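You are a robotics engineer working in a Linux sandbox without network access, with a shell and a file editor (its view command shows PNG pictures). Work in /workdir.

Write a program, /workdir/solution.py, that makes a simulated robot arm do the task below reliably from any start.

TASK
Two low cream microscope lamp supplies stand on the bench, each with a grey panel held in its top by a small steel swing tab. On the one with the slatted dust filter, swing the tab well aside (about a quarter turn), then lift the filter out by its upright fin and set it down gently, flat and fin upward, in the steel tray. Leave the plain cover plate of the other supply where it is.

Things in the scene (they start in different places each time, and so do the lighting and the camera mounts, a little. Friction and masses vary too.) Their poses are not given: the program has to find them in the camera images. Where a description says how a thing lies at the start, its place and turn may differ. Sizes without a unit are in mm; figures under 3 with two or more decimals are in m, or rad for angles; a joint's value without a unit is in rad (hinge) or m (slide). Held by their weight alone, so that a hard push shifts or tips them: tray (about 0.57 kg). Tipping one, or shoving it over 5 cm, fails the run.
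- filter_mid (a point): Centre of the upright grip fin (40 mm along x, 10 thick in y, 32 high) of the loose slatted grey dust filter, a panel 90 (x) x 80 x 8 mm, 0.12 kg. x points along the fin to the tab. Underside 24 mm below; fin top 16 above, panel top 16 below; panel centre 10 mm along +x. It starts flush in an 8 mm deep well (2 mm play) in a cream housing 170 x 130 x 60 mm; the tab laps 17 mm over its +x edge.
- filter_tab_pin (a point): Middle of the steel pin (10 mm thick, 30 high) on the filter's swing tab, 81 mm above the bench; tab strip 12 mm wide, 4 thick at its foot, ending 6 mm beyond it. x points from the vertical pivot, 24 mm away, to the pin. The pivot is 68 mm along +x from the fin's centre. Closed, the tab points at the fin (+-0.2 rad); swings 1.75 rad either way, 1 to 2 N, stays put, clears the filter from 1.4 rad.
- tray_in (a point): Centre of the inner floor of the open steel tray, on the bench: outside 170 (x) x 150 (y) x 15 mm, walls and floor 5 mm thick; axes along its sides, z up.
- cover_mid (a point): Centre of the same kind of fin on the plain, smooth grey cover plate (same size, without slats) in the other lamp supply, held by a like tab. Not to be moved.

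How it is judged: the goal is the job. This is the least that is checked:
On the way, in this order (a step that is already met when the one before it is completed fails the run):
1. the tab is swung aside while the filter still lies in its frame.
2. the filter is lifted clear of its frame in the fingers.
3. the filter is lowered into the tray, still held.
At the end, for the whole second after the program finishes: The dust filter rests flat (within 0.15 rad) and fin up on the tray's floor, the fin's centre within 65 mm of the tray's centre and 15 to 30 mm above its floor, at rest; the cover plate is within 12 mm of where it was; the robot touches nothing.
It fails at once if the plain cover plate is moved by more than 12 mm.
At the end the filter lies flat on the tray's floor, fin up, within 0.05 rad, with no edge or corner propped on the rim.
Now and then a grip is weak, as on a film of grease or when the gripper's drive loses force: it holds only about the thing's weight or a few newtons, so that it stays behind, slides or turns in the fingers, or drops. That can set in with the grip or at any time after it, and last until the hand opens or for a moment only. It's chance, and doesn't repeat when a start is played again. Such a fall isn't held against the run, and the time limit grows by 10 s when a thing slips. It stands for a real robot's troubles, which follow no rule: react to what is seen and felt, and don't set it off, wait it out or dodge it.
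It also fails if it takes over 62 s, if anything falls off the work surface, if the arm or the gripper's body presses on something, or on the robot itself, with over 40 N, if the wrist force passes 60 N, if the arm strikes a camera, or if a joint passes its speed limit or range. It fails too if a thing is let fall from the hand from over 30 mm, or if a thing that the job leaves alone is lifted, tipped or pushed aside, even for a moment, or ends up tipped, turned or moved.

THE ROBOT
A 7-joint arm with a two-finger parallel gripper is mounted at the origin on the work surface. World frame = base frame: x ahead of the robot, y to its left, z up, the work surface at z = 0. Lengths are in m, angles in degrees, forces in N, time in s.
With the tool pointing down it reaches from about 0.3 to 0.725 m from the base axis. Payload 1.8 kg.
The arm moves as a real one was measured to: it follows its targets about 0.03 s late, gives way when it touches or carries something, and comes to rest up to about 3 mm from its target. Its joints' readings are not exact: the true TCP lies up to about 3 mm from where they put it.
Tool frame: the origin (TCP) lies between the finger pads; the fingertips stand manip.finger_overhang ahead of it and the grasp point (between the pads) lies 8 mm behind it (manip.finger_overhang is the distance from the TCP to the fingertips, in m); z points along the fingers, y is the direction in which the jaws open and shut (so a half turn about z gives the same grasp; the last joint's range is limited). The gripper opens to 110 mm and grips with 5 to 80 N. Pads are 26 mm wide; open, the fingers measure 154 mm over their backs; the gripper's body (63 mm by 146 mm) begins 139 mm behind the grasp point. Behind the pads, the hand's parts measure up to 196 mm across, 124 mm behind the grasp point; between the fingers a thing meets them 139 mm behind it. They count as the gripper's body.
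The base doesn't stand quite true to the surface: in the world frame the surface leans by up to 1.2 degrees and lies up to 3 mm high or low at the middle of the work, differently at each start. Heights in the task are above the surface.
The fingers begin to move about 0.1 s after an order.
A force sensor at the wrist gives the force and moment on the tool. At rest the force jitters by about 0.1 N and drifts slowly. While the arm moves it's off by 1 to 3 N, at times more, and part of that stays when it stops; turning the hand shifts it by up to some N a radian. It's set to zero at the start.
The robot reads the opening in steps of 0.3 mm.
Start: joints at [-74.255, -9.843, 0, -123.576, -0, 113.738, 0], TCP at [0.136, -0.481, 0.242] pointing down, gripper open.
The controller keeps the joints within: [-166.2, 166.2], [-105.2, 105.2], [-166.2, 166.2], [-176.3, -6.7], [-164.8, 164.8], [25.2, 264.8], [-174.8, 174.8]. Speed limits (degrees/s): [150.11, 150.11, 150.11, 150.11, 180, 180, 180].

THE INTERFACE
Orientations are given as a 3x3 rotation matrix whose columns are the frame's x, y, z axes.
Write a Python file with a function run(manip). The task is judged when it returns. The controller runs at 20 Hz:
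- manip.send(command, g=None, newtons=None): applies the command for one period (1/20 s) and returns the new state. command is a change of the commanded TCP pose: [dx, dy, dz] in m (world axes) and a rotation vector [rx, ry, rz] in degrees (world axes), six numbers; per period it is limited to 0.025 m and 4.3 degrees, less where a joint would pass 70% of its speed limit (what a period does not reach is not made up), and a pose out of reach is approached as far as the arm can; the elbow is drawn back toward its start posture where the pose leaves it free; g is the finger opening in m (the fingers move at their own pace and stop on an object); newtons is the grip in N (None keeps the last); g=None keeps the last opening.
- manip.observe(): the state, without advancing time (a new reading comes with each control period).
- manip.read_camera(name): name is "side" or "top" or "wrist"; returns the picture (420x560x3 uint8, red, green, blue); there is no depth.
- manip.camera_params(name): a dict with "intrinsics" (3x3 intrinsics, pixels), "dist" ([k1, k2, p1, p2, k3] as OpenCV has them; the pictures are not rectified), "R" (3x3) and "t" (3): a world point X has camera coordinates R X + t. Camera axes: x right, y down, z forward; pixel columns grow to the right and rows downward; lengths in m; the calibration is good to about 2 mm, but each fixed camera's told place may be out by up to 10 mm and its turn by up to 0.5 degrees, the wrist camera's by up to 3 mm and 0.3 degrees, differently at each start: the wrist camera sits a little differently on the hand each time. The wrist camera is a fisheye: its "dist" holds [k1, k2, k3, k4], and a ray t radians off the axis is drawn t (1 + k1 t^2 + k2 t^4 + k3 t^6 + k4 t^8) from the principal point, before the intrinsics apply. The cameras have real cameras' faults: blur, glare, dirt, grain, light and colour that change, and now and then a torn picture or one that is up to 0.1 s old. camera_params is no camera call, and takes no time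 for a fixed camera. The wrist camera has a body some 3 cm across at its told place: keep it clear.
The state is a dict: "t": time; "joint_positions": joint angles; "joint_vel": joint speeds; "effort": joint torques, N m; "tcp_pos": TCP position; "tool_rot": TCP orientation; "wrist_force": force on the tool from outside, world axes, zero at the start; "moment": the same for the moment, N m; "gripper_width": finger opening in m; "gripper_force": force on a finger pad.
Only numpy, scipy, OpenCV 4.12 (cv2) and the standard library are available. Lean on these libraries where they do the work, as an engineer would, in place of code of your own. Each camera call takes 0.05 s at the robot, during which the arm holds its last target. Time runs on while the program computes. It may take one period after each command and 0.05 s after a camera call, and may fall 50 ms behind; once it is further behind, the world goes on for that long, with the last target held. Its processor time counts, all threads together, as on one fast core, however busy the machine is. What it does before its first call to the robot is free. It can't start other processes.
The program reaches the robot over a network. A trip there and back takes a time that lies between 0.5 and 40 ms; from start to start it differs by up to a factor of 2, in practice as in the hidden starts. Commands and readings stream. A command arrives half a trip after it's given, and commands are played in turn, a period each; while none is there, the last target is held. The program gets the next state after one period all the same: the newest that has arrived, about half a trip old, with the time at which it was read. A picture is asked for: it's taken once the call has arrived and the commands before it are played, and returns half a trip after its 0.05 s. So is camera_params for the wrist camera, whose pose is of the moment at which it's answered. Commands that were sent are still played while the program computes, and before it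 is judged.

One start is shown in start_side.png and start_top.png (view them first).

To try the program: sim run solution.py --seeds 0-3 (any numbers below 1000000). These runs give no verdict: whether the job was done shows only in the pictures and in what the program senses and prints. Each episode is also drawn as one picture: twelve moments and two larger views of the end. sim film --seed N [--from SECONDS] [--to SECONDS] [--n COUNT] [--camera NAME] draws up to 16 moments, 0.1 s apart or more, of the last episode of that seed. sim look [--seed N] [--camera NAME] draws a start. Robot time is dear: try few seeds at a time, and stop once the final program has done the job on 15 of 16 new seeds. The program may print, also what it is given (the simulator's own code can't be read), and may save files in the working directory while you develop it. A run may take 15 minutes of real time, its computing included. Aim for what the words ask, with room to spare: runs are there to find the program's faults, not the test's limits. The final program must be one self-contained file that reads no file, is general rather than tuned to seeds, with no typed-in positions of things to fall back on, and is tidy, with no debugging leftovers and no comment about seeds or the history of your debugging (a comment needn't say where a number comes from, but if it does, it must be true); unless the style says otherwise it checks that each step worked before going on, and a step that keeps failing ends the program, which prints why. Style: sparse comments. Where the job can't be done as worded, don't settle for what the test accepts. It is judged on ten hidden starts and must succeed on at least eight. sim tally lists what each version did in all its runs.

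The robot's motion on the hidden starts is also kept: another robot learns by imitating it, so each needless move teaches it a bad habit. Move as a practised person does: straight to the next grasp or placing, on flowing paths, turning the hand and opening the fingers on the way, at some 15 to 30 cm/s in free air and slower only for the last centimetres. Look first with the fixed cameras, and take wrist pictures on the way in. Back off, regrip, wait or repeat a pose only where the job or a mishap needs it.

View /workdir/start_side.png

View /workdir/start_top.png

```bash
cd /workdir; ls -la; sim --help; sim run --help; sim look --help; sim film --help; nproc; python3 -V
```

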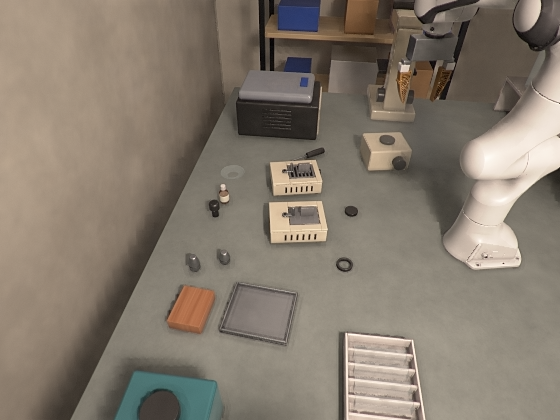

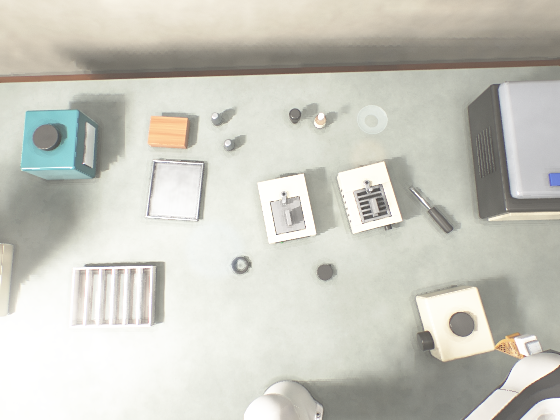

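```text
total 536
drwxr-xr-x  3 agent agent   4096 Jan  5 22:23 .
drwxr-xr-x 23 root  root    4096 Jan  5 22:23 ..
drwxr-xr-x  2 agent agent   4096 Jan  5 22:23 pics
-rw-r--r--  1 agent agent 271338 Jan  1  1970 start_side.png
-rw-r--r--  1 agent agent 261187 Jan  1  1970 start_top.png
usage: sim [-h] {run,look,film,tally} ...

positional arguments:
  {run,look,film,tally}

options:
  -h, --help            show this help message and exit
usage: sim run [-h] [--seeds SEEDS] [--film] program

positional arguments:
  program

options:
  -h, --help     show this help message and exit
  --seeds SEEDS
  --film
usage: sim look [-h] [--seed SEED] [--camera CAMERA]

options:
  -h, --help       show this help message and exit
  --seed SEED
  --camera CAMERA
usage: sim film [-h] [--seed SEED] [--from START] [--to STOP] [--n N]
                [--camera CAMERA]

options:
  -h, --help       show this help message and exit
  --seed SEED
  --from START
  --to STOP
  --n N
  --camera CAMERA
4
Python 3.13.15
```

```bash
cd /workdir; for s in 1 2 3 4 5 6; do sim look --seed $s --camera top; done; sim look --seed 1 --camera wrist; sim look --seed 1; ls pics; sim tally; python3 -c "import cv2,scipy,matplotlib;print(cv2.__version__,scipy.__version__)"
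```

```text
picture: /workdir/pics/look_1.png
picture: /workdir/pics/look_2.png
picture: /workdir/pics/look_3.png
picture: /workdir/pics/look_4.png
picture: /workdir/pics/look_5.png
picture: /workdir/pics/look_6.png
picture: /workdir/pics/look_7.png
picture: /workdir/pics/look_8.png
look_1.png
look_2.png
look_3.png
look_4.png
look_5.png
look_6.png
look_7.png
look_8.png
no runs yet
Traceback (most recent call last):
  File "<string>", line 1, in <module>
    import cv2,scipy,matplotlib;print(cv2.__version__,scipy.__version__)
    ^^^^^^^^^^^^^^^^^^^^^^^^^^^
ModuleNotFoundError: No module named 'matplotlib'
```

```bash
cd /workdir; python3 -c "
import cv2,numpy as np
I=[cv2.imread(f'pics/look_{i}.png') for i in range(1,9)]
print([i.shape for i in I])
cv2.imwrite('m.png',np.vstack([np.hstack(I[0:3]),np.hstack(I[3:6])]))"
```

View /workdir/m.png

View /workdir/pics/look_7.png

View /workdir/pics/look_8.png

```text
[(420, 560, 3), (420, 560, 3), (420, 560, 3), (420, 560, 3), (420, 560, 3), (420, 560, 3), (420, 560, 3), (420, 560, 3)]
```

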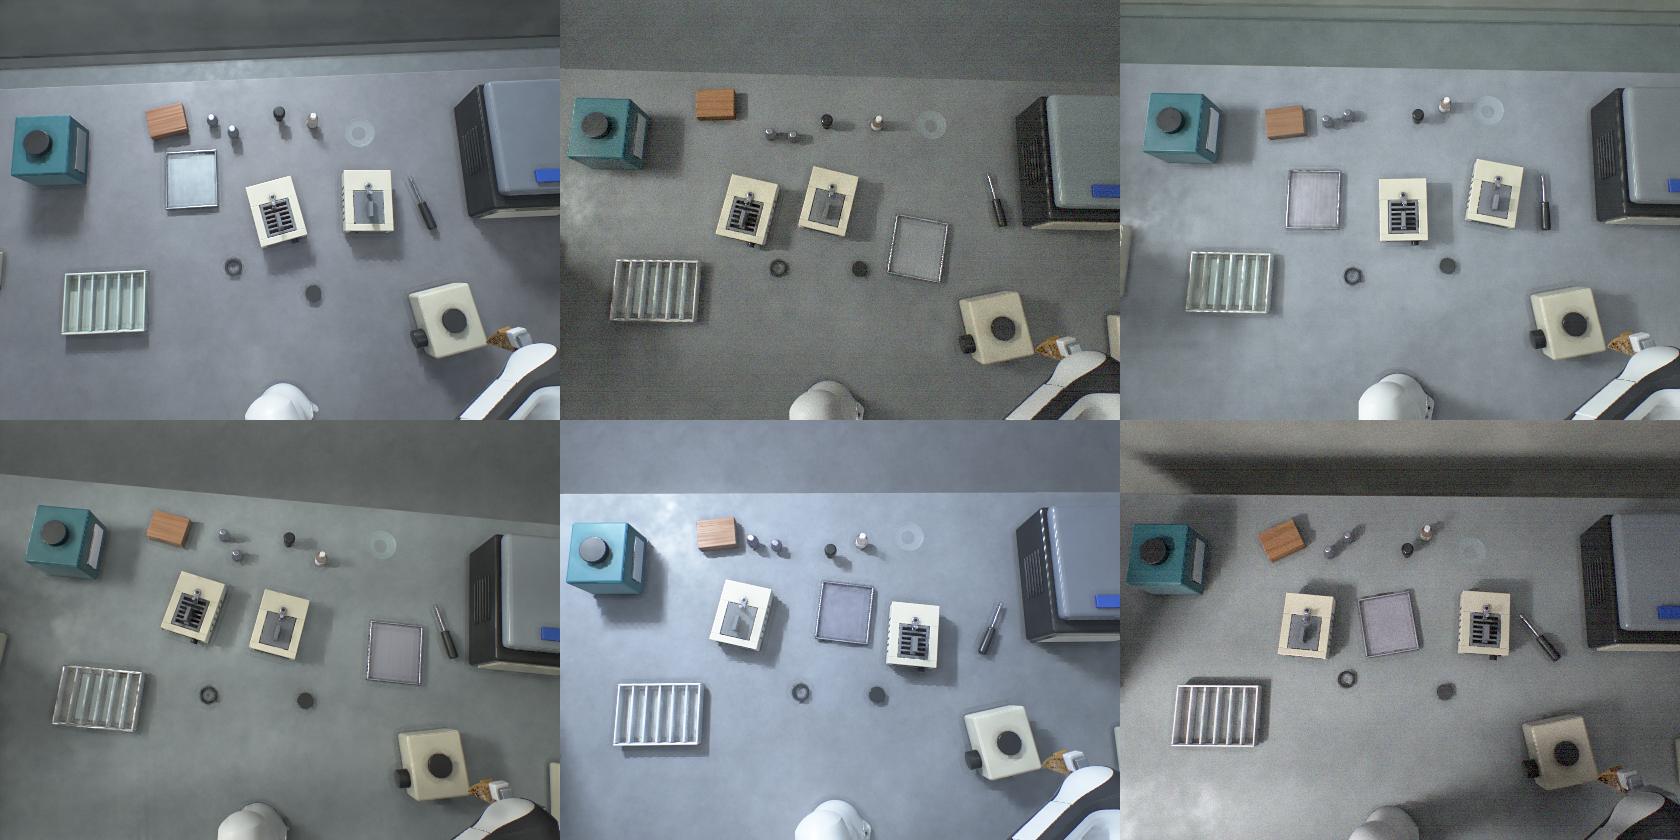

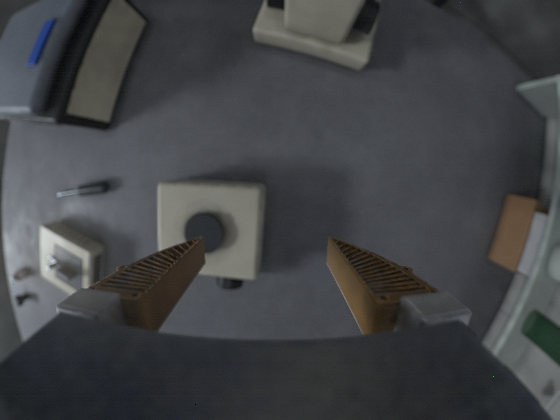

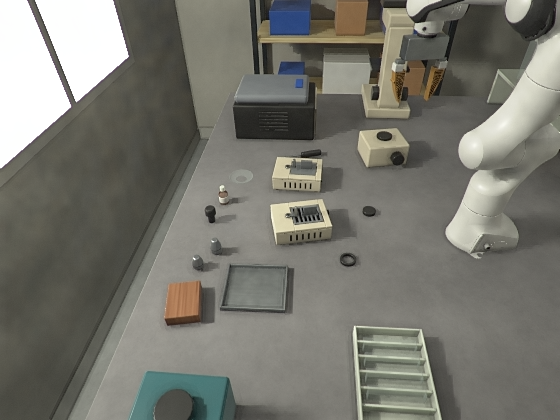

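```bash
cd /workdir; mkdir -p data; cat > probe0.py <<'E'
import pickle, time, numpy as np
def run(manip):
    d={'state':manip.observe(),'over':manip.finger_overhang}
    for c in ('top','side','wrist'):
        d[c]=[manip.read_camera(c) for _ in range(3 if c!='wrist' else 1)]
        d[c+'_p']=manip.camera_params(c)
    k=abs(d['top_p']['t'][0])
    pickle.dump(d,open('data/s_%.6f.pkl'%k,'wb'))
    np.set_printoptions(precision=4,suppress=True)
    print('key %.6f'%k, manip.observe()['t'])
E
time sim run probe0.py --seeds 0-15; ls data pics
```

```text
seed 0: ran (1.77 s)
  peaks (forces smoothed over 0.04 s; joint_speed as a share of its limit): {'wrist_N': 0.1, 'joint_speed': 0.0}
  printed:
    key 0.008952 0.4583
seed 1: ran (1.82 s)
  peaks (forces smoothed over 0.04 s; joint_speed as a share of its limit): {'wrist_N': 0.05, 'joint_speed': 0.0}
  printed:
    key 0.029572 0.5167
seed 2: ran (1.78 s)
  peaks (forces smoothed over 0.04 s; joint_speed as a share of its limit): {'wrist_N': 0.06, 'joint_speed': 0.0}
  printed:
    key 0.021654 0.475
seed 3: ran (1.79 s)
  peaks (forces smoothed over 0.04 s; joint_speed as a share of its limit): {'wrist_N': 0.05, 'joint_speed': 0.0}
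  printed:
    key 0.003771 0.4833
seed 4: ran (1.79 s)
  peaks (forces smoothed over 0.04 s; joint_speed as a share of its limit): {'wrist_N': 0.07, 'joint_speed': 0.0}
  printed:
    key 0.045906 0.4833
seed 5: ran (1.81 s)
  peaks (forces smoothed over 0.04 s; joint_speed as a share of its limit): {'wrist_N': 0.08, 'joint_speed': 0.0}
  printed:
    key 0.001644 0.5
seed 6: ran (1.82 s)
  peaks (forces smoothed over 0.04 s; joint_speed as a share of its limit): {'wrist_N': 0.06, 'joint_speed': 0.0}
  printed:
    key 0.025488 0.5167
seed 7: ran (1.77 s)
  peaks (forces smoothed over 0.04 s; joint_speed as a share of its limit): {'wrist_N': 0.04, 'joint_speed': 0.0}
  printed:
    key 0.056760 0.4667
seed 8: ran (1.77 s)
  peaks (forces smoothed over 0.04 s; joint_speed as a share of its limit): {'wrist_N': 0.07, 'joint_speed': 0.0}
  printed:
    key 0.038125 0.4583
seed 9: ran (1.82 s)
  peaks (forces smoothed over 0.04 s; joint_speed as a share of its limit): {'wrist_N': 0.05, 'joint_speed': 0.0}
  printed:
    key 0.023546 0.5083
seed 10: ran (1.77 s)
  peaks (forces smoothed over 0.04 s; joint_speed as a share of its limit): {'wrist_N': 0.05, 'joint_speed': 0.0}
  printed:
    key 0.030350 0.4583
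seed 11: ran (1.79 s)
  peaks (forces smoothed over 0.04 s; joint_speed as a share of its limit): {'wrist_N': 0.05, 'joint_speed': 0.0}
  printed:
    key 0.011547 0.4833
seed 12: ran (1.79 s)
  peaks (forces smoothed over 0.04 s; joint_speed as a share of its limit): {'wrist_N': 0.04, 'joint_speed': 0.0}
  printed:
    key 0.010214 0.4833
seed 13: ran (1.77 s)
  peaks (forces smoothed over 0.04 s; joint_speed as a share of its limit): {'wrist_N': 0.07, 'joint_speed': 0.0}
  printed:
    key 0.008668 0.4583
seed 14: ran (1.79 s)
  peaks (forces smoothed over 0.04 s; joint_speed as a share of its limit): {'wrist_N': 0.06, 'joint_speed': 0.0}
  printed:
    key 0.020333 0.4833
seed 15: ran (1.83 s)
  peaks (forces smoothed over 0.04 s; joint_speed as a share of its limit): {'wrist_N': 0.04, 'joint_speed': 0.0}
  printed:
    key 0.003932 0.525
16 run
data:
s_0.001644.pkl
s_0.003771.pkl
s_0.003932.pkl
s_0.008668.pkl
s_0.008952.pkl
s_0.010214.pkl
s_0.011547.pkl
s_0.020333.pkl
s_0.021654.pkl
s_0.023546.pkl
s_0.025488.pkl
s_0.029572.pkl
s_0.030350.pkl
s_0.038125.pkl
s_0.045906.pkl
s_0.056760.pkl

pics:
look_1.png
look_2.png
look_3.png
look_4.png
look_5.png
look_6.png
look_7.png
look_8.png

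real	0m28.710s
user	0m0.038s
sys	0m0.004s
```

```bash
cd /workdir; i=0; for k in 0.008952 0.029572 0.021654 0.003771 0.045906 0.001644 0.025488 0.056760 0.038125 0.023546 0.030350 0.011547 0.010214 0.008668 0.020333 0.003932; do mv data/s_$k.pkl data/s$i.pkl; i=$((i+1)); done
cat > v0.py <<'E'
import pickle,numpy as np,cv2
np.set_printoptions(precision=4,suppress=True)
for s in (0,1):
    d=pickle.load(open(f'data/s{s}.pkl','rb'))
    print(d['state'],d['over'])
    for c in('top','side','wrist'):
        p=d[c+'_p'];print(c,p,'C',-np.array(p['R']).T@p['t'])
    p=d['wrist_p'];T=np.array(d['state']['tool_rot']);print(T.T@(-np.array(p['R']).T@p['t']-d['state']['tcp_pos']),T.T@np.array(p['R']).T)
def ortho(im,p,z,res=0.002):
    xs=np.arange(0.78,0.30,-res);ys=np.arange(0.45,-0.45,-res)
    X,Y=np.meshgrid(xs,ys,indexing='ij');P=np.stack([X,Y,X*0+z],-1).reshape(-1,3)
    uv=cv2.projectPoints(P,cv2.Rodrigues(np.array(p['R']))[0],np.array(p['t']),np.array(p['intrinsics']),np.array(p['dist']))[0].reshape(*X.shape,2).astype('f')
    return cv2.remap(im,uv,None,cv2.INTER_CUBIC)
for c in('top','side'):
    O=[]
    for s in range(16):
        d=pickle.load(open(f'data/s{s}.pkl','rb'));O.append(ortho(d[c][0][...,::-1].copy(),d[c+'_p'],0.06))
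    cv2.imwrite(f'm_{c}.png',np.vstack([np.hstack(O[i:i+4]) for i in range(0,16,4)]))
E
python3 v0.py
```

View /workdir/m_top.png

View /workdir/m_side.png

```text
{'t': 0.0, 'joint_positions': array([ -74.2559,   -9.8803,    0.0025, -123.6993,   -0.0011,  113.7001,
          0.001 ]), 'joint_vel': array([-0.0886, -0.0277, -0.0616,  0.0158,  0.0417,  0.1224,  0.0286]), 'effort': array([ -0.0969, -27.0981,  -0.2612,  26.1391,   0.7278,   3.0494,
        -0.0575]), 'tcp_pos': array([ 0.1354, -0.4802,  0.2414]), 'tool_rot': array([[ 0.2714, -0.9625, -0.0006],
       [-0.9625, -0.2714,  0.002 ],
       [-0.0021,  0.    , -1.    ]]), 'wrist_force': array([0., 0., 0.]), 'moment': array([-0.0023, -0.0015, -0.0035]), 'gripper_force': 0.0, 'gripper_width': 0.110424} 0.011
top {'intrinsics': array([[428.3912,   0.    , 276.7963],
       [  0.    , 428.3912, 189.9787],
       [  0.    ,   0.    ,   1.    ]]), 'dist': array([0., 0., 0., 0., 0.]), 'R': array([[-0.0101, -0.9999, -0.0097],
       [-0.981 ,  0.0118, -0.1937],
       [ 0.1938,  0.0076, -0.981 ]]), 't': array([-0.009 ,  0.5838,  1.1111])} C [ 0.3573 -0.0242  1.203 ]
side {'intrinsics': array([[378.0992,   0.    , 283.5717],
       [  0.    , 377.6208, 209.7508],
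       [  0.    ,   0.    ,   1.    ]]), 'dist': array([-0.0562,  0.0644,  0.0006,  0.0008, -0.0208]), 'R': array([[-0.994 , -0.1078,  0.018 ],
       [-0.0843,  0.6512, -0.7542],
       [ 0.0695, -0.7512, -0.6564]]), 't': array([0.5709, 0.1135, 1.1429])} C [0.4976 0.8462 0.8256]
wrist {'intrinsics': array([[262.08  ,   0.    , 275.7935],
       [  0.    , 262.171 , 224.2175],
       [  0.    ,   0.    ,   1.    ]]), 'dist': array([-0.0226,  0.0016, -0.002 , -0.    ]), 'R': array([[-0.962 , -0.273 , -0.0001],
       [-0.2668,  0.94  ,  0.2125],
       [-0.0579,  0.2044, -0.9772]]), 't': array([-0.0085,  0.4599,  0.5617])} C [ 0.1471 -0.5495  0.4511]
[ 0.0694  0.0076 -0.2099] [[ 0.0017 -0.9776 -0.2105]
 [ 1.      0.0017  0.0003]
 [ 0.0001 -0.2105  0.9776]]
{'t': 0.0, 'joint_positions': array([ -74.2552,   -9.8795,    0.0028, -123.6999,   -0.    ,  113.702 ,
         -0.0003]), 'joint_vel': array([-0.0784,  0.0006,  0.0959,  0.0648,  0.0482,  0.064 ,  0.0441]), 'effort': array([  0.4127, -27.2971,   0.3408,  26.1143,   0.7718,   3.0342,
        -0.0568]), 'tcp_pos': array([ 0.1354, -0.4802,  0.2414]), 'tool_rot': array([[ 0.2714, -0.9625, -0.0006],
       [-0.9625, -0.2714,  0.002 ],
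       [-0.0021,  0.    , -1.    ]]), 'wrist_force': array([0., 0., 0.]), 'moment': array([ 0.0035, -0.0079,  0.0023]), 'gripper_force': 0.0, 'gripper_width': 0.110424} 0.011
top {'intrinsics': array([[428.3912,   0.    , 276.7963],
       [  0.    , 428.3912, 189.9787],
       [  0.    ,   0.    ,   1.    ]]), 'dist': array([0., 0., 0., 0., 0.]), 'R': array([[-0.0414, -0.9991, -0.0101],
       [-0.9816,  0.0425, -0.186 ],
       [ 0.1863,  0.0022, -0.9825]]), 't': array([0.0296, 0.5753, 1.1344])} C [0.3546 0.0026 1.2219]
side {'intrinsics': array([[378.0992,   0.    , 283.5717],
       [  0.    , 377.6208, 209.7508],
       [  0.    ,   0.    ,   1.    ]]), 'dist': array([-0.0562,  0.0644,  0.0006,  0.0008, -0.0208]), 'R': array([[-0.9972, -0.0742,  0.0019],
       [-0.0498,  0.6502, -0.7582],
       [ 0.055 , -0.7562, -0.6521]]), 't': array([0.5724, 0.0877, 1.1699])} C [0.5107 0.8701 0.8282]
wrist {'intrinsics': array([[262.08  ,   0.    , 275.7935],
       [  0.    , 262.171 , 224.2175],
       [  0.    ,   0.    ,   1.    ]]), 'dist': array([-0.0226,  0.0016, -0.002 , -0.    ]), 'R': array([[-0.962 , -0.273 , -0.0001],
       [-0.2668,  0.94  ,  0.2125],
       [-0.0579,  0.2044, -0.9772]]), 't': array([-0.0085,  0.4599,  0.5617])} C [ 0.1471 -0.5495  0.4511]
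[ 0.0694  0.0076 -0.2099] [[ 0.0017 -0.9776 -0.2105]
 [ 1.      0.0017  0.0003]
 [ 0.0001 -0.2105  0.9776]]
```

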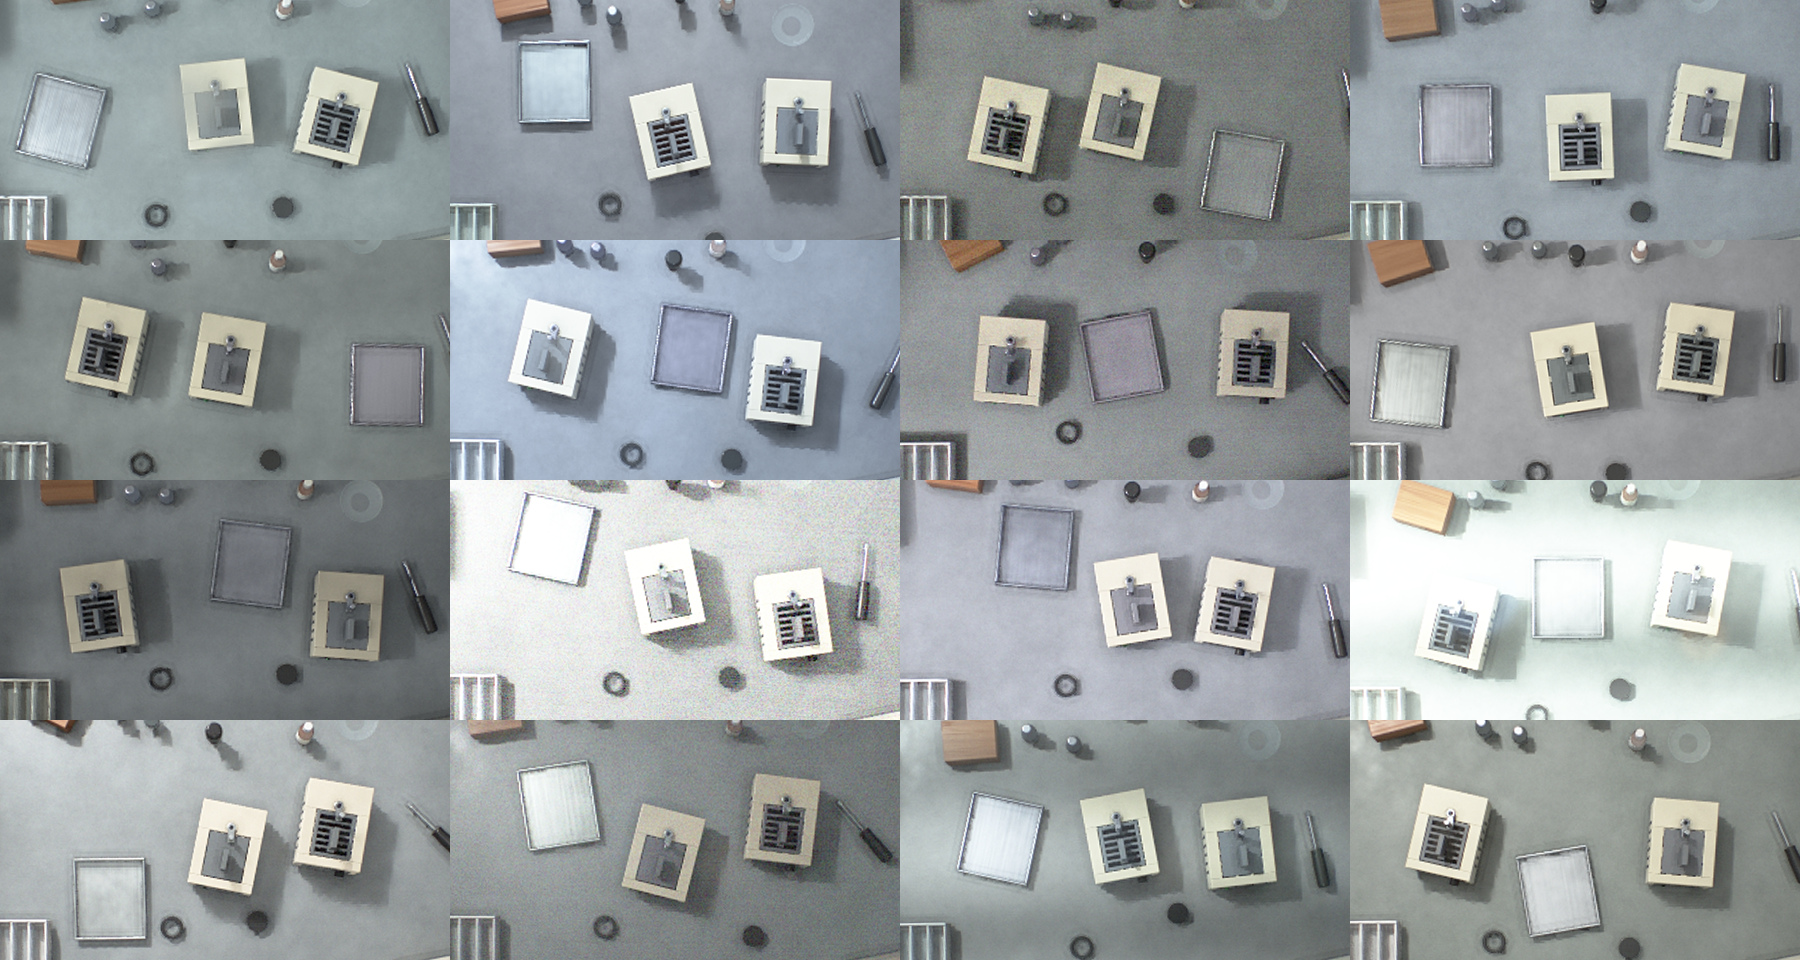

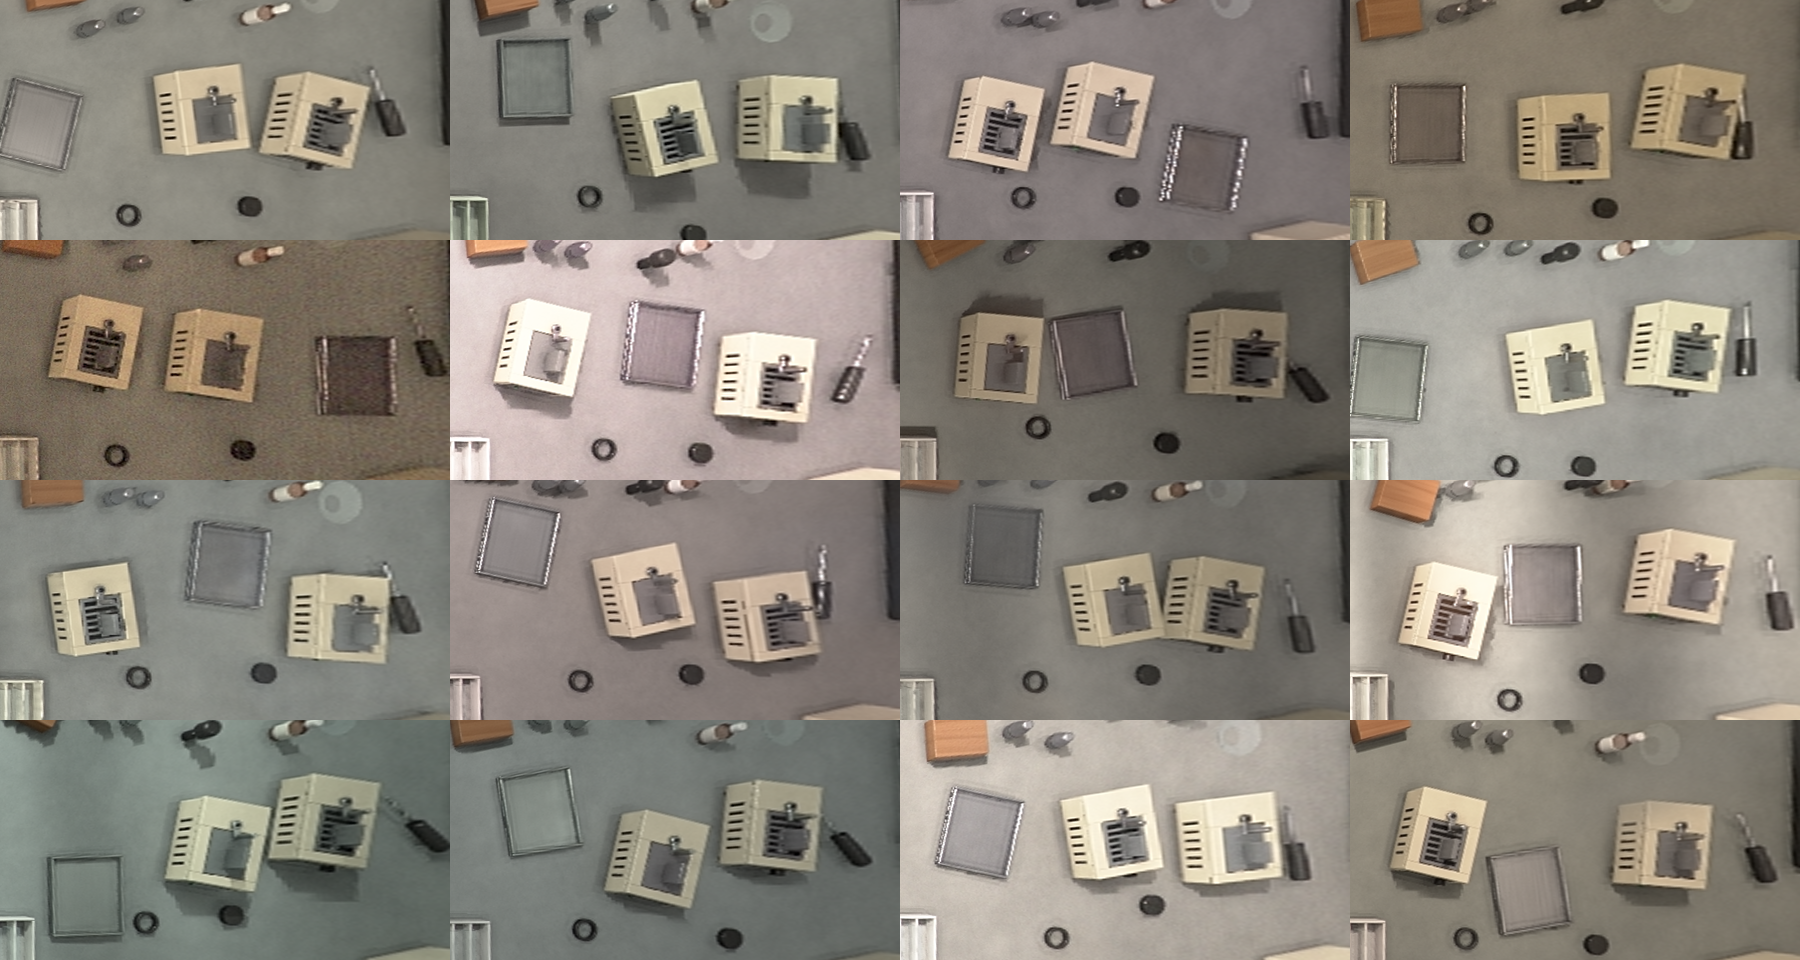

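```bash
cd /workdir; cat > probe1.py <<'E'
import pickle, numpy as np
from scipy.spatial.transform import Rotation as Ro
def run(manip):
    s=manip.observe(); p=np.array(s['tcp_pos']); R=Ro.from_matrix(s['tool_rot']); log=[];pics=[]
    def go(q,yaw,T,g=None):
        nonlocal p,R
        Rg=Ro.from_euler('z',yaw,degrees=True)*Ro.from_euler('x',np.pi); w=(Rg*R.inv()).as_rotvec(degrees=True)
        n=int(T*20);u=np.linspace(0,1,n+1);u=u*u*(3-2*u);d=np.array(q)-p
        for k in np.diff(u):
            st=manip.send(np.r_[d*k,w*k],g); p=p+d*k; log.append((p.copy(),st))
        R=Rg
        pic()
        for _ in range(6): log.append((p.copy(),manip.send(np.zeros(6))))
        pic()
    def pic():
        a=manip.observe();im=manip.read_camera('wrist');b=manip.observe();P=manip.camera_params('wrist');c=manip.observe()
        pics.append((im,P,a,b,c));print(a['t'],b['t'],c['t'])
    go([.55,-.22,.19],-13,2.5,0.04)
    go([.55,-.22,.15],-13,.6)
    go([.55,-.22,.125],-13,.6,0.01)
    go([.55,-.22,.125],77,1.8,0.04)
    go([.53,.33,.14],-13,2.5)
    go([.53,.33,.08],-13,.6)
    pickle.dump((log,pics),open('data/p1.pkl','wb'))
E
sim run probe1.py --seeds 0; python3 -c "
import pickle,cv2,numpy as np
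np.set_printoptions(precision=2,suppress=True,linewidth=150)
log,pics=pickle.load(open('data/p1.pkl','rb'))
I=[p[0][...,::-1] for p in pics[1::2]]
cv2.imwrite('m.png',np.vstack([np.hstack(I[0:3]),np.hstack(I[3:6])]))
cv2.imwrite('m2.png',np.hstack([cv2.resize(I[k][110:350,160:380],None,fx=4,fy=4,interpolation=cv2.INTER_CUBIC) for k in (1,3)]))
for p,s in log[::3]: print(round(s['t'],2),p*1e3,(s['tcp_pos']-p)*1e3,s['wrist_force'],round(s['gripper_width'],4))
for im,p,a,b,c in pics:
    T=c['tool_rot'];print(1e3*T.T@(-p['R'].T@p['t']-c['tcp_pos']),1e3*(T.T@p['R'].T)[0])
"
```

View /workdir/m.png

View /workdir/m2.png

```text
seed 0: ran (12.65 s)
  peaks (forces smoothed over 0.04 s; joint_speed as a share of its limit): {'wrist_N': 1.91, 'joint_speed': 0.49}
  printed:
    2.4917 2.5583 2.5667
    2.8667 2.9333 2.95
    3.55 3.6167 3.625
    3.925 3.9917 4.0083
    4.6083 4.675 4.6833
    4.9833 5.05 5.0667
    6.8667 6.9333 6.9417
    7.2417 7.3083 7.325
    9.825 9.8917 9.9
    10.2 10.2667 10.2833
    10.8833 10.95 10.9583
    11.2583 11.325 11.3417
seed 0 drawn, picture: /workdir/pics/film_17_0.png
1 run
0.04 [ 135.9  -479.93  241.32] [-0.46 -0.31  0.06] [ 0.04 -0.13 -0.04] 0.1104
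0.19 [ 142.94 -475.51  240.45] [-4.33 -3.57  0.74] [-1.52 -0.28  0.23] 0.0905
0.34 [ 157.51 -466.37  238.64] [-5.72 -4.66  0.79] [-1.2   0.08  0.04] 0.0446
0.49 [ 178.52 -453.18  236.04] [-7.04 -5.25  1.4 ] [-0.92  0.04  0.26] 0.0401
0.64 [ 204.91 -436.61  232.77] [-8.49 -6.15  1.5 ] [-1.54  0.48  0.13] 0.0401
0.79 [ 235.6  -417.35  228.97] [-9.14 -6.58  1.5 ] [-1.83  0.11 -0.64] 0.0401
0.94 [ 269.51 -396.06  224.76] [-9.98 -6.8   1.72] [-1.95 -1.21 -0.8 ] 0.0401
1.09 [ 305.57 -373.43  220.29] [-11.07  -6.16   2.49] [-1.88 -0.42  0.37] 0.0401
1.24 [ 342.7  -350.12  215.69] [-11.75  -5.72   1.38] [-2.82  0.36 -0.43] 0.0401
1.39 [ 379.84 -326.81  211.09] [-11.31  -5.82   1.21] [-2.31  0.25 -0.48] 0.0401
1.54 [ 415.9  -304.18  206.62] [-10.36  -4.44   1.33] [-2.8   0.31 -0.2 ] 0.0401
1.69 [ 449.81 -282.89  202.42] [-9.92 -4.12  1.02] [-2.73 -0.91 -0.52] 0.0401
1.84 [ 480.49 -263.63  198.61] [-8.94 -3.62  0.77] [-2.68 -0.67 -0.42] 0.0401
1.99 [ 506.88 -247.07  195.34] [-7.23 -3.13  0.53] [-2.65 -0.47 -0.1 ] 0.0401
2.14 [ 527.9  -233.87  192.74] [-4.96 -2.57 -0.04] [-3.21 -0.26 -0.24] 0.0401
2.29 [ 542.46 -224.73  190.93] [-2.93 -1.22 -0.25] [-2.6  -0.42 -0.13] 0.0401
2.44 [ 549.51 -220.31  190.06] [-0.46  0.12 -0.3 ] [-2.77 -0.4  -0.49] 0.0401
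2.67 [ 550. -220.  190.] [ 0.16 -0.95 -0.46] [-3.43 -1.3  -0.24] 0.0401
2.82 [ 550. -220.  190.] [ 0.04 -1.45 -0.66] [-3.25 -1.2  -0.32] 0.0401
3.05 [ 550.   -220.    187.04] [ 0.02 -1.67  2.12] [-2.97 -1.34  0.26] 0.0401
3.2 [ 550.   -220.    174.95] [-1.69 -1.06  7.37] [-3.77 -1.4   1.16] 0.0401
3.35 [ 550.   -220.    160.37] [-1.   -0.4   4.07] [-3.53 -1.72 -0.45] 0.0401
3.5 [ 550.   -220.    150.79] [-0.65 -0.61  0.83] [-3.26 -0.89 -1.09] 0.0401
3.73 [ 550. -220.  150.] [-0.37 -0.73 -0.4 ] [-3.62 -1.02 -0.14] 0.0401
3.88 [ 550. -220.  150.] [-0.62 -1.41 -0.34] [-3.38 -1.21 -0.27] 0.0401
4.11 [ 550.   -220.    148.15] [-0.64 -1.26  1.31] [-3.3  -0.99 -0.05] 0.0401
4.26 [ 550.  -220.   140.6] [-1.27 -1.24  5.2 ] [-3.11 -1.52  1.08] 0.0138
4.41 [ 550.   -220.    131.48] [-1.15 -0.86  2.87] [-3.69 -0.63 -0.47] 0.0103
4.56 [ 550.   -220.    125.49] [-0.82 -1.19  0.76] [-3.1  -0.85 -0.75] 0.01
4.78 [ 550. -220.  125.] [-0.69 -1.16 -0.21] [-3.45 -1.1  -0.07] 0.01
4.93 [ 550. -220.  125.] [-0.76 -1.33 -0.33] [-3.41 -1.07 -0.07] 0.01
5.17 [ 550. -220.  125.] [-0.69 -1.21 -0.38] [-3.72 -1.71 -0.25] 0.01
5.32 [ 550. -220.  125.] [-0.66 -1.14 -0.38] [-3.24 -1.33 -0.69] 0.0363
5.47 [ 550. -220.  125.] [-0.61 -1.05 -0.37] [-3.92 -1.62 -0.01] 0.0398
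5.62 [ 550. -220.  125.] [-0.61 -1.01 -0.39] [-4.16 -1.79  0.18] 0.0401
5.77 [ 550. -220.  125.] [-0.32 -0.4  -0.29] [-3.73 -2.87  0.04] 0.0401
5.92 [ 550. -220.  125.] [-0.22 -0.27 -0.17] [-3.81 -3.74  0.33] 0.0401
6.07 [ 550. -220.  125.] [-0.21 -0.43 -0.01] [-4.02 -3.53  0.17] 0.0401
6.22 [ 550. -220.  125.] [-0.14 -0.41  0.13] [-3.95 -5.5   0.18] 0.0401
6.37 [ 550. -220.  125.] [-0.14 -0.56  0.26] [-3.81 -5.38 -0.2 ] 0.0401
6.52 [ 550. -220.  125.] [-0.13 -0.62  0.34] [-3.92 -5.91 -0.42] 0.0401
6.67 [ 550. -220.  125.] [-0.17 -0.71  0.34] [-2.62 -5.76 -0.16] 0.0401
6.82 [ 550. -220.  125.] [-0.17 -0.73  0.35] [-2.96 -5.91 -0.24] 0.0401
7.04 [ 550. -220.  125.] [-0.55 -1.63  0.3 ] [-3.   -5.92  0.01] 0.0401
7.19 [ 550. -220.  125.] [-0.67 -1.76  0.13] [-2.9  -5.69  0.05] 0.0401
7.42 [ 549.91 -217.43  125.07] [-0.49 -3.89 -0.12] [-3.24 -6.23 -0.16] 0.0401
7.58 [ 549.44 -204.6   125.42] [ 1.02 -8.88 -0.6 ] [-2.38 -7.21 -0.76] 0.0401
7.72 [ 548.63 -182.27  126.03] [ 0.69 -9.34 -0.14] [-3.49 -5.8  -0.7 ] 0.0401
7.88 [ 547.52 -151.85  126.86] [  0.62 -11.74   0.31] [-3.13 -5.78  0.45] 0.0401
8.03 [ 546.17 -114.79  127.87] [  0.79 -13.23  -0.2 ] [-3.5  -5.91 -1.03] 0.0401
8.18 [544.64 -72.49 129.02] [  0.78 -13.78   0.04] [-4.41 -4.88  0.15] 0.0401
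8.32 [542.96 -26.4  130.28] [  0.56 -14.59   0.07] [-3.77 -6.63  0.58] 0.0401
8.47 [541.2   22.07 131.6 ] [  0.42 -14.73  -0.11] [-4.83 -4.88  0.34] 0.0401
8.62 [539.4   71.49 132.95] [ -0.42 -14.37  -0.43] [-4.07 -5.31 -1.14] 0.0401
8.78 [537.62 120.44 134.28] [ -0.96 -13.24   0.42] [-2.54 -3.41  0.1 ] 0.0401
8.93 [535.91 167.48 135.57] [ -1.04 -12.61  -0.16] [-4.72 -3.    0.37] 0.0401
9.07 [534.32 211.2  136.76] [ -0.99 -11.58  -0.33] [-4.08 -2.77  0.24] 0.0401
9.22 [532.9  250.17 137.82] [-1.29 -9.99 -0.07] [-4.28 -1.81 -0.8 ] 0.0401
9.38 [531.71 282.96 138.72] [-1.44 -7.73 -0.22] [-3.81 -1.3   0.1 ] 0.0401
9.53 [530.79 308.14 139.4 ] [-1.33 -5.54 -0.19] [-3.52 -0.69 -0.36] 0.0401
9.68 [530.21 324.3  139.84] [-1.16 -2.9  -0.07] [-3.05 -1.11  0.5 ] 0.0401
9.82 [530. 330. 140.] [-0.82  0.1   0.03] [-3.11 -0.33  0.01] 0.0401
10.05 [530. 330. 140.] [ 0.72 -1.95 -0.26] [-3.3  -1.33 -0.2 ] 0.0401
10.2 [530. 330. 140.] [ 0.44 -1.32 -0.52] [-3.48 -0.9  -0.16] 0.0401
10.43 [530.   330.   130.63] [ 0.16 -2.24  7.22] [-2.99 -1.25  1.7 ] 0.0401
10.58 [530. 330. 110.] [-1.09 -2.08  9.79] [-3.53 -1.28  1.43] 0.0401
10.73 [530.   330.    89.38] [-1.15 -1.22  3.69] [-3.07 -1.59 -1.14] 0.0401
10.88 [530. 330.  80.] [-0.59 -1.09 -0.67] [-3.35 -1.19 -1.05] 0.0401
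11.11 [530. 330.  80.] [ 0.51 -1.01  0.38] [-3.47 -1.38  0.  ] 0.0401
11.26 [530. 330.  80.] [ 0.65 -1.51  0.15] [-3.55 -1.34 -0.28] 0.0401
[  69.37    7.64 -209.85] [   1.62 -977.58 -210.55]
[  69.38    7.55 -209.85] [   1.7  -977.59 -210.49]
[  69.4     7.52 -209.91] [   1.73 -977.62 -210.38]
[  69.38    7.56 -209.87] [   1.69 -977.6  -210.47]
[  69.4     7.53 -209.88] [   1.7  -977.61 -210.41]
[  69.39    7.55 -209.87] [   1.69 -977.6  -210.46]
[  69.4     7.55 -209.87] [   1.73 -977.6  -210.48]
[  69.38    7.55 -209.85] [   1.69 -977.6  -210.48]
[  69.37    7.54 -209.86] [   1.71 -977.59 -210.49]
[  69.38    7.55 -209.86] [   1.7  -977.6  -210.48]
[  69.38    7.55 -209.85] [   1.71 -977.59 -210.49]
[  69.38    7.55 -209.87] [   1.69 -977.6  -210.49]
```

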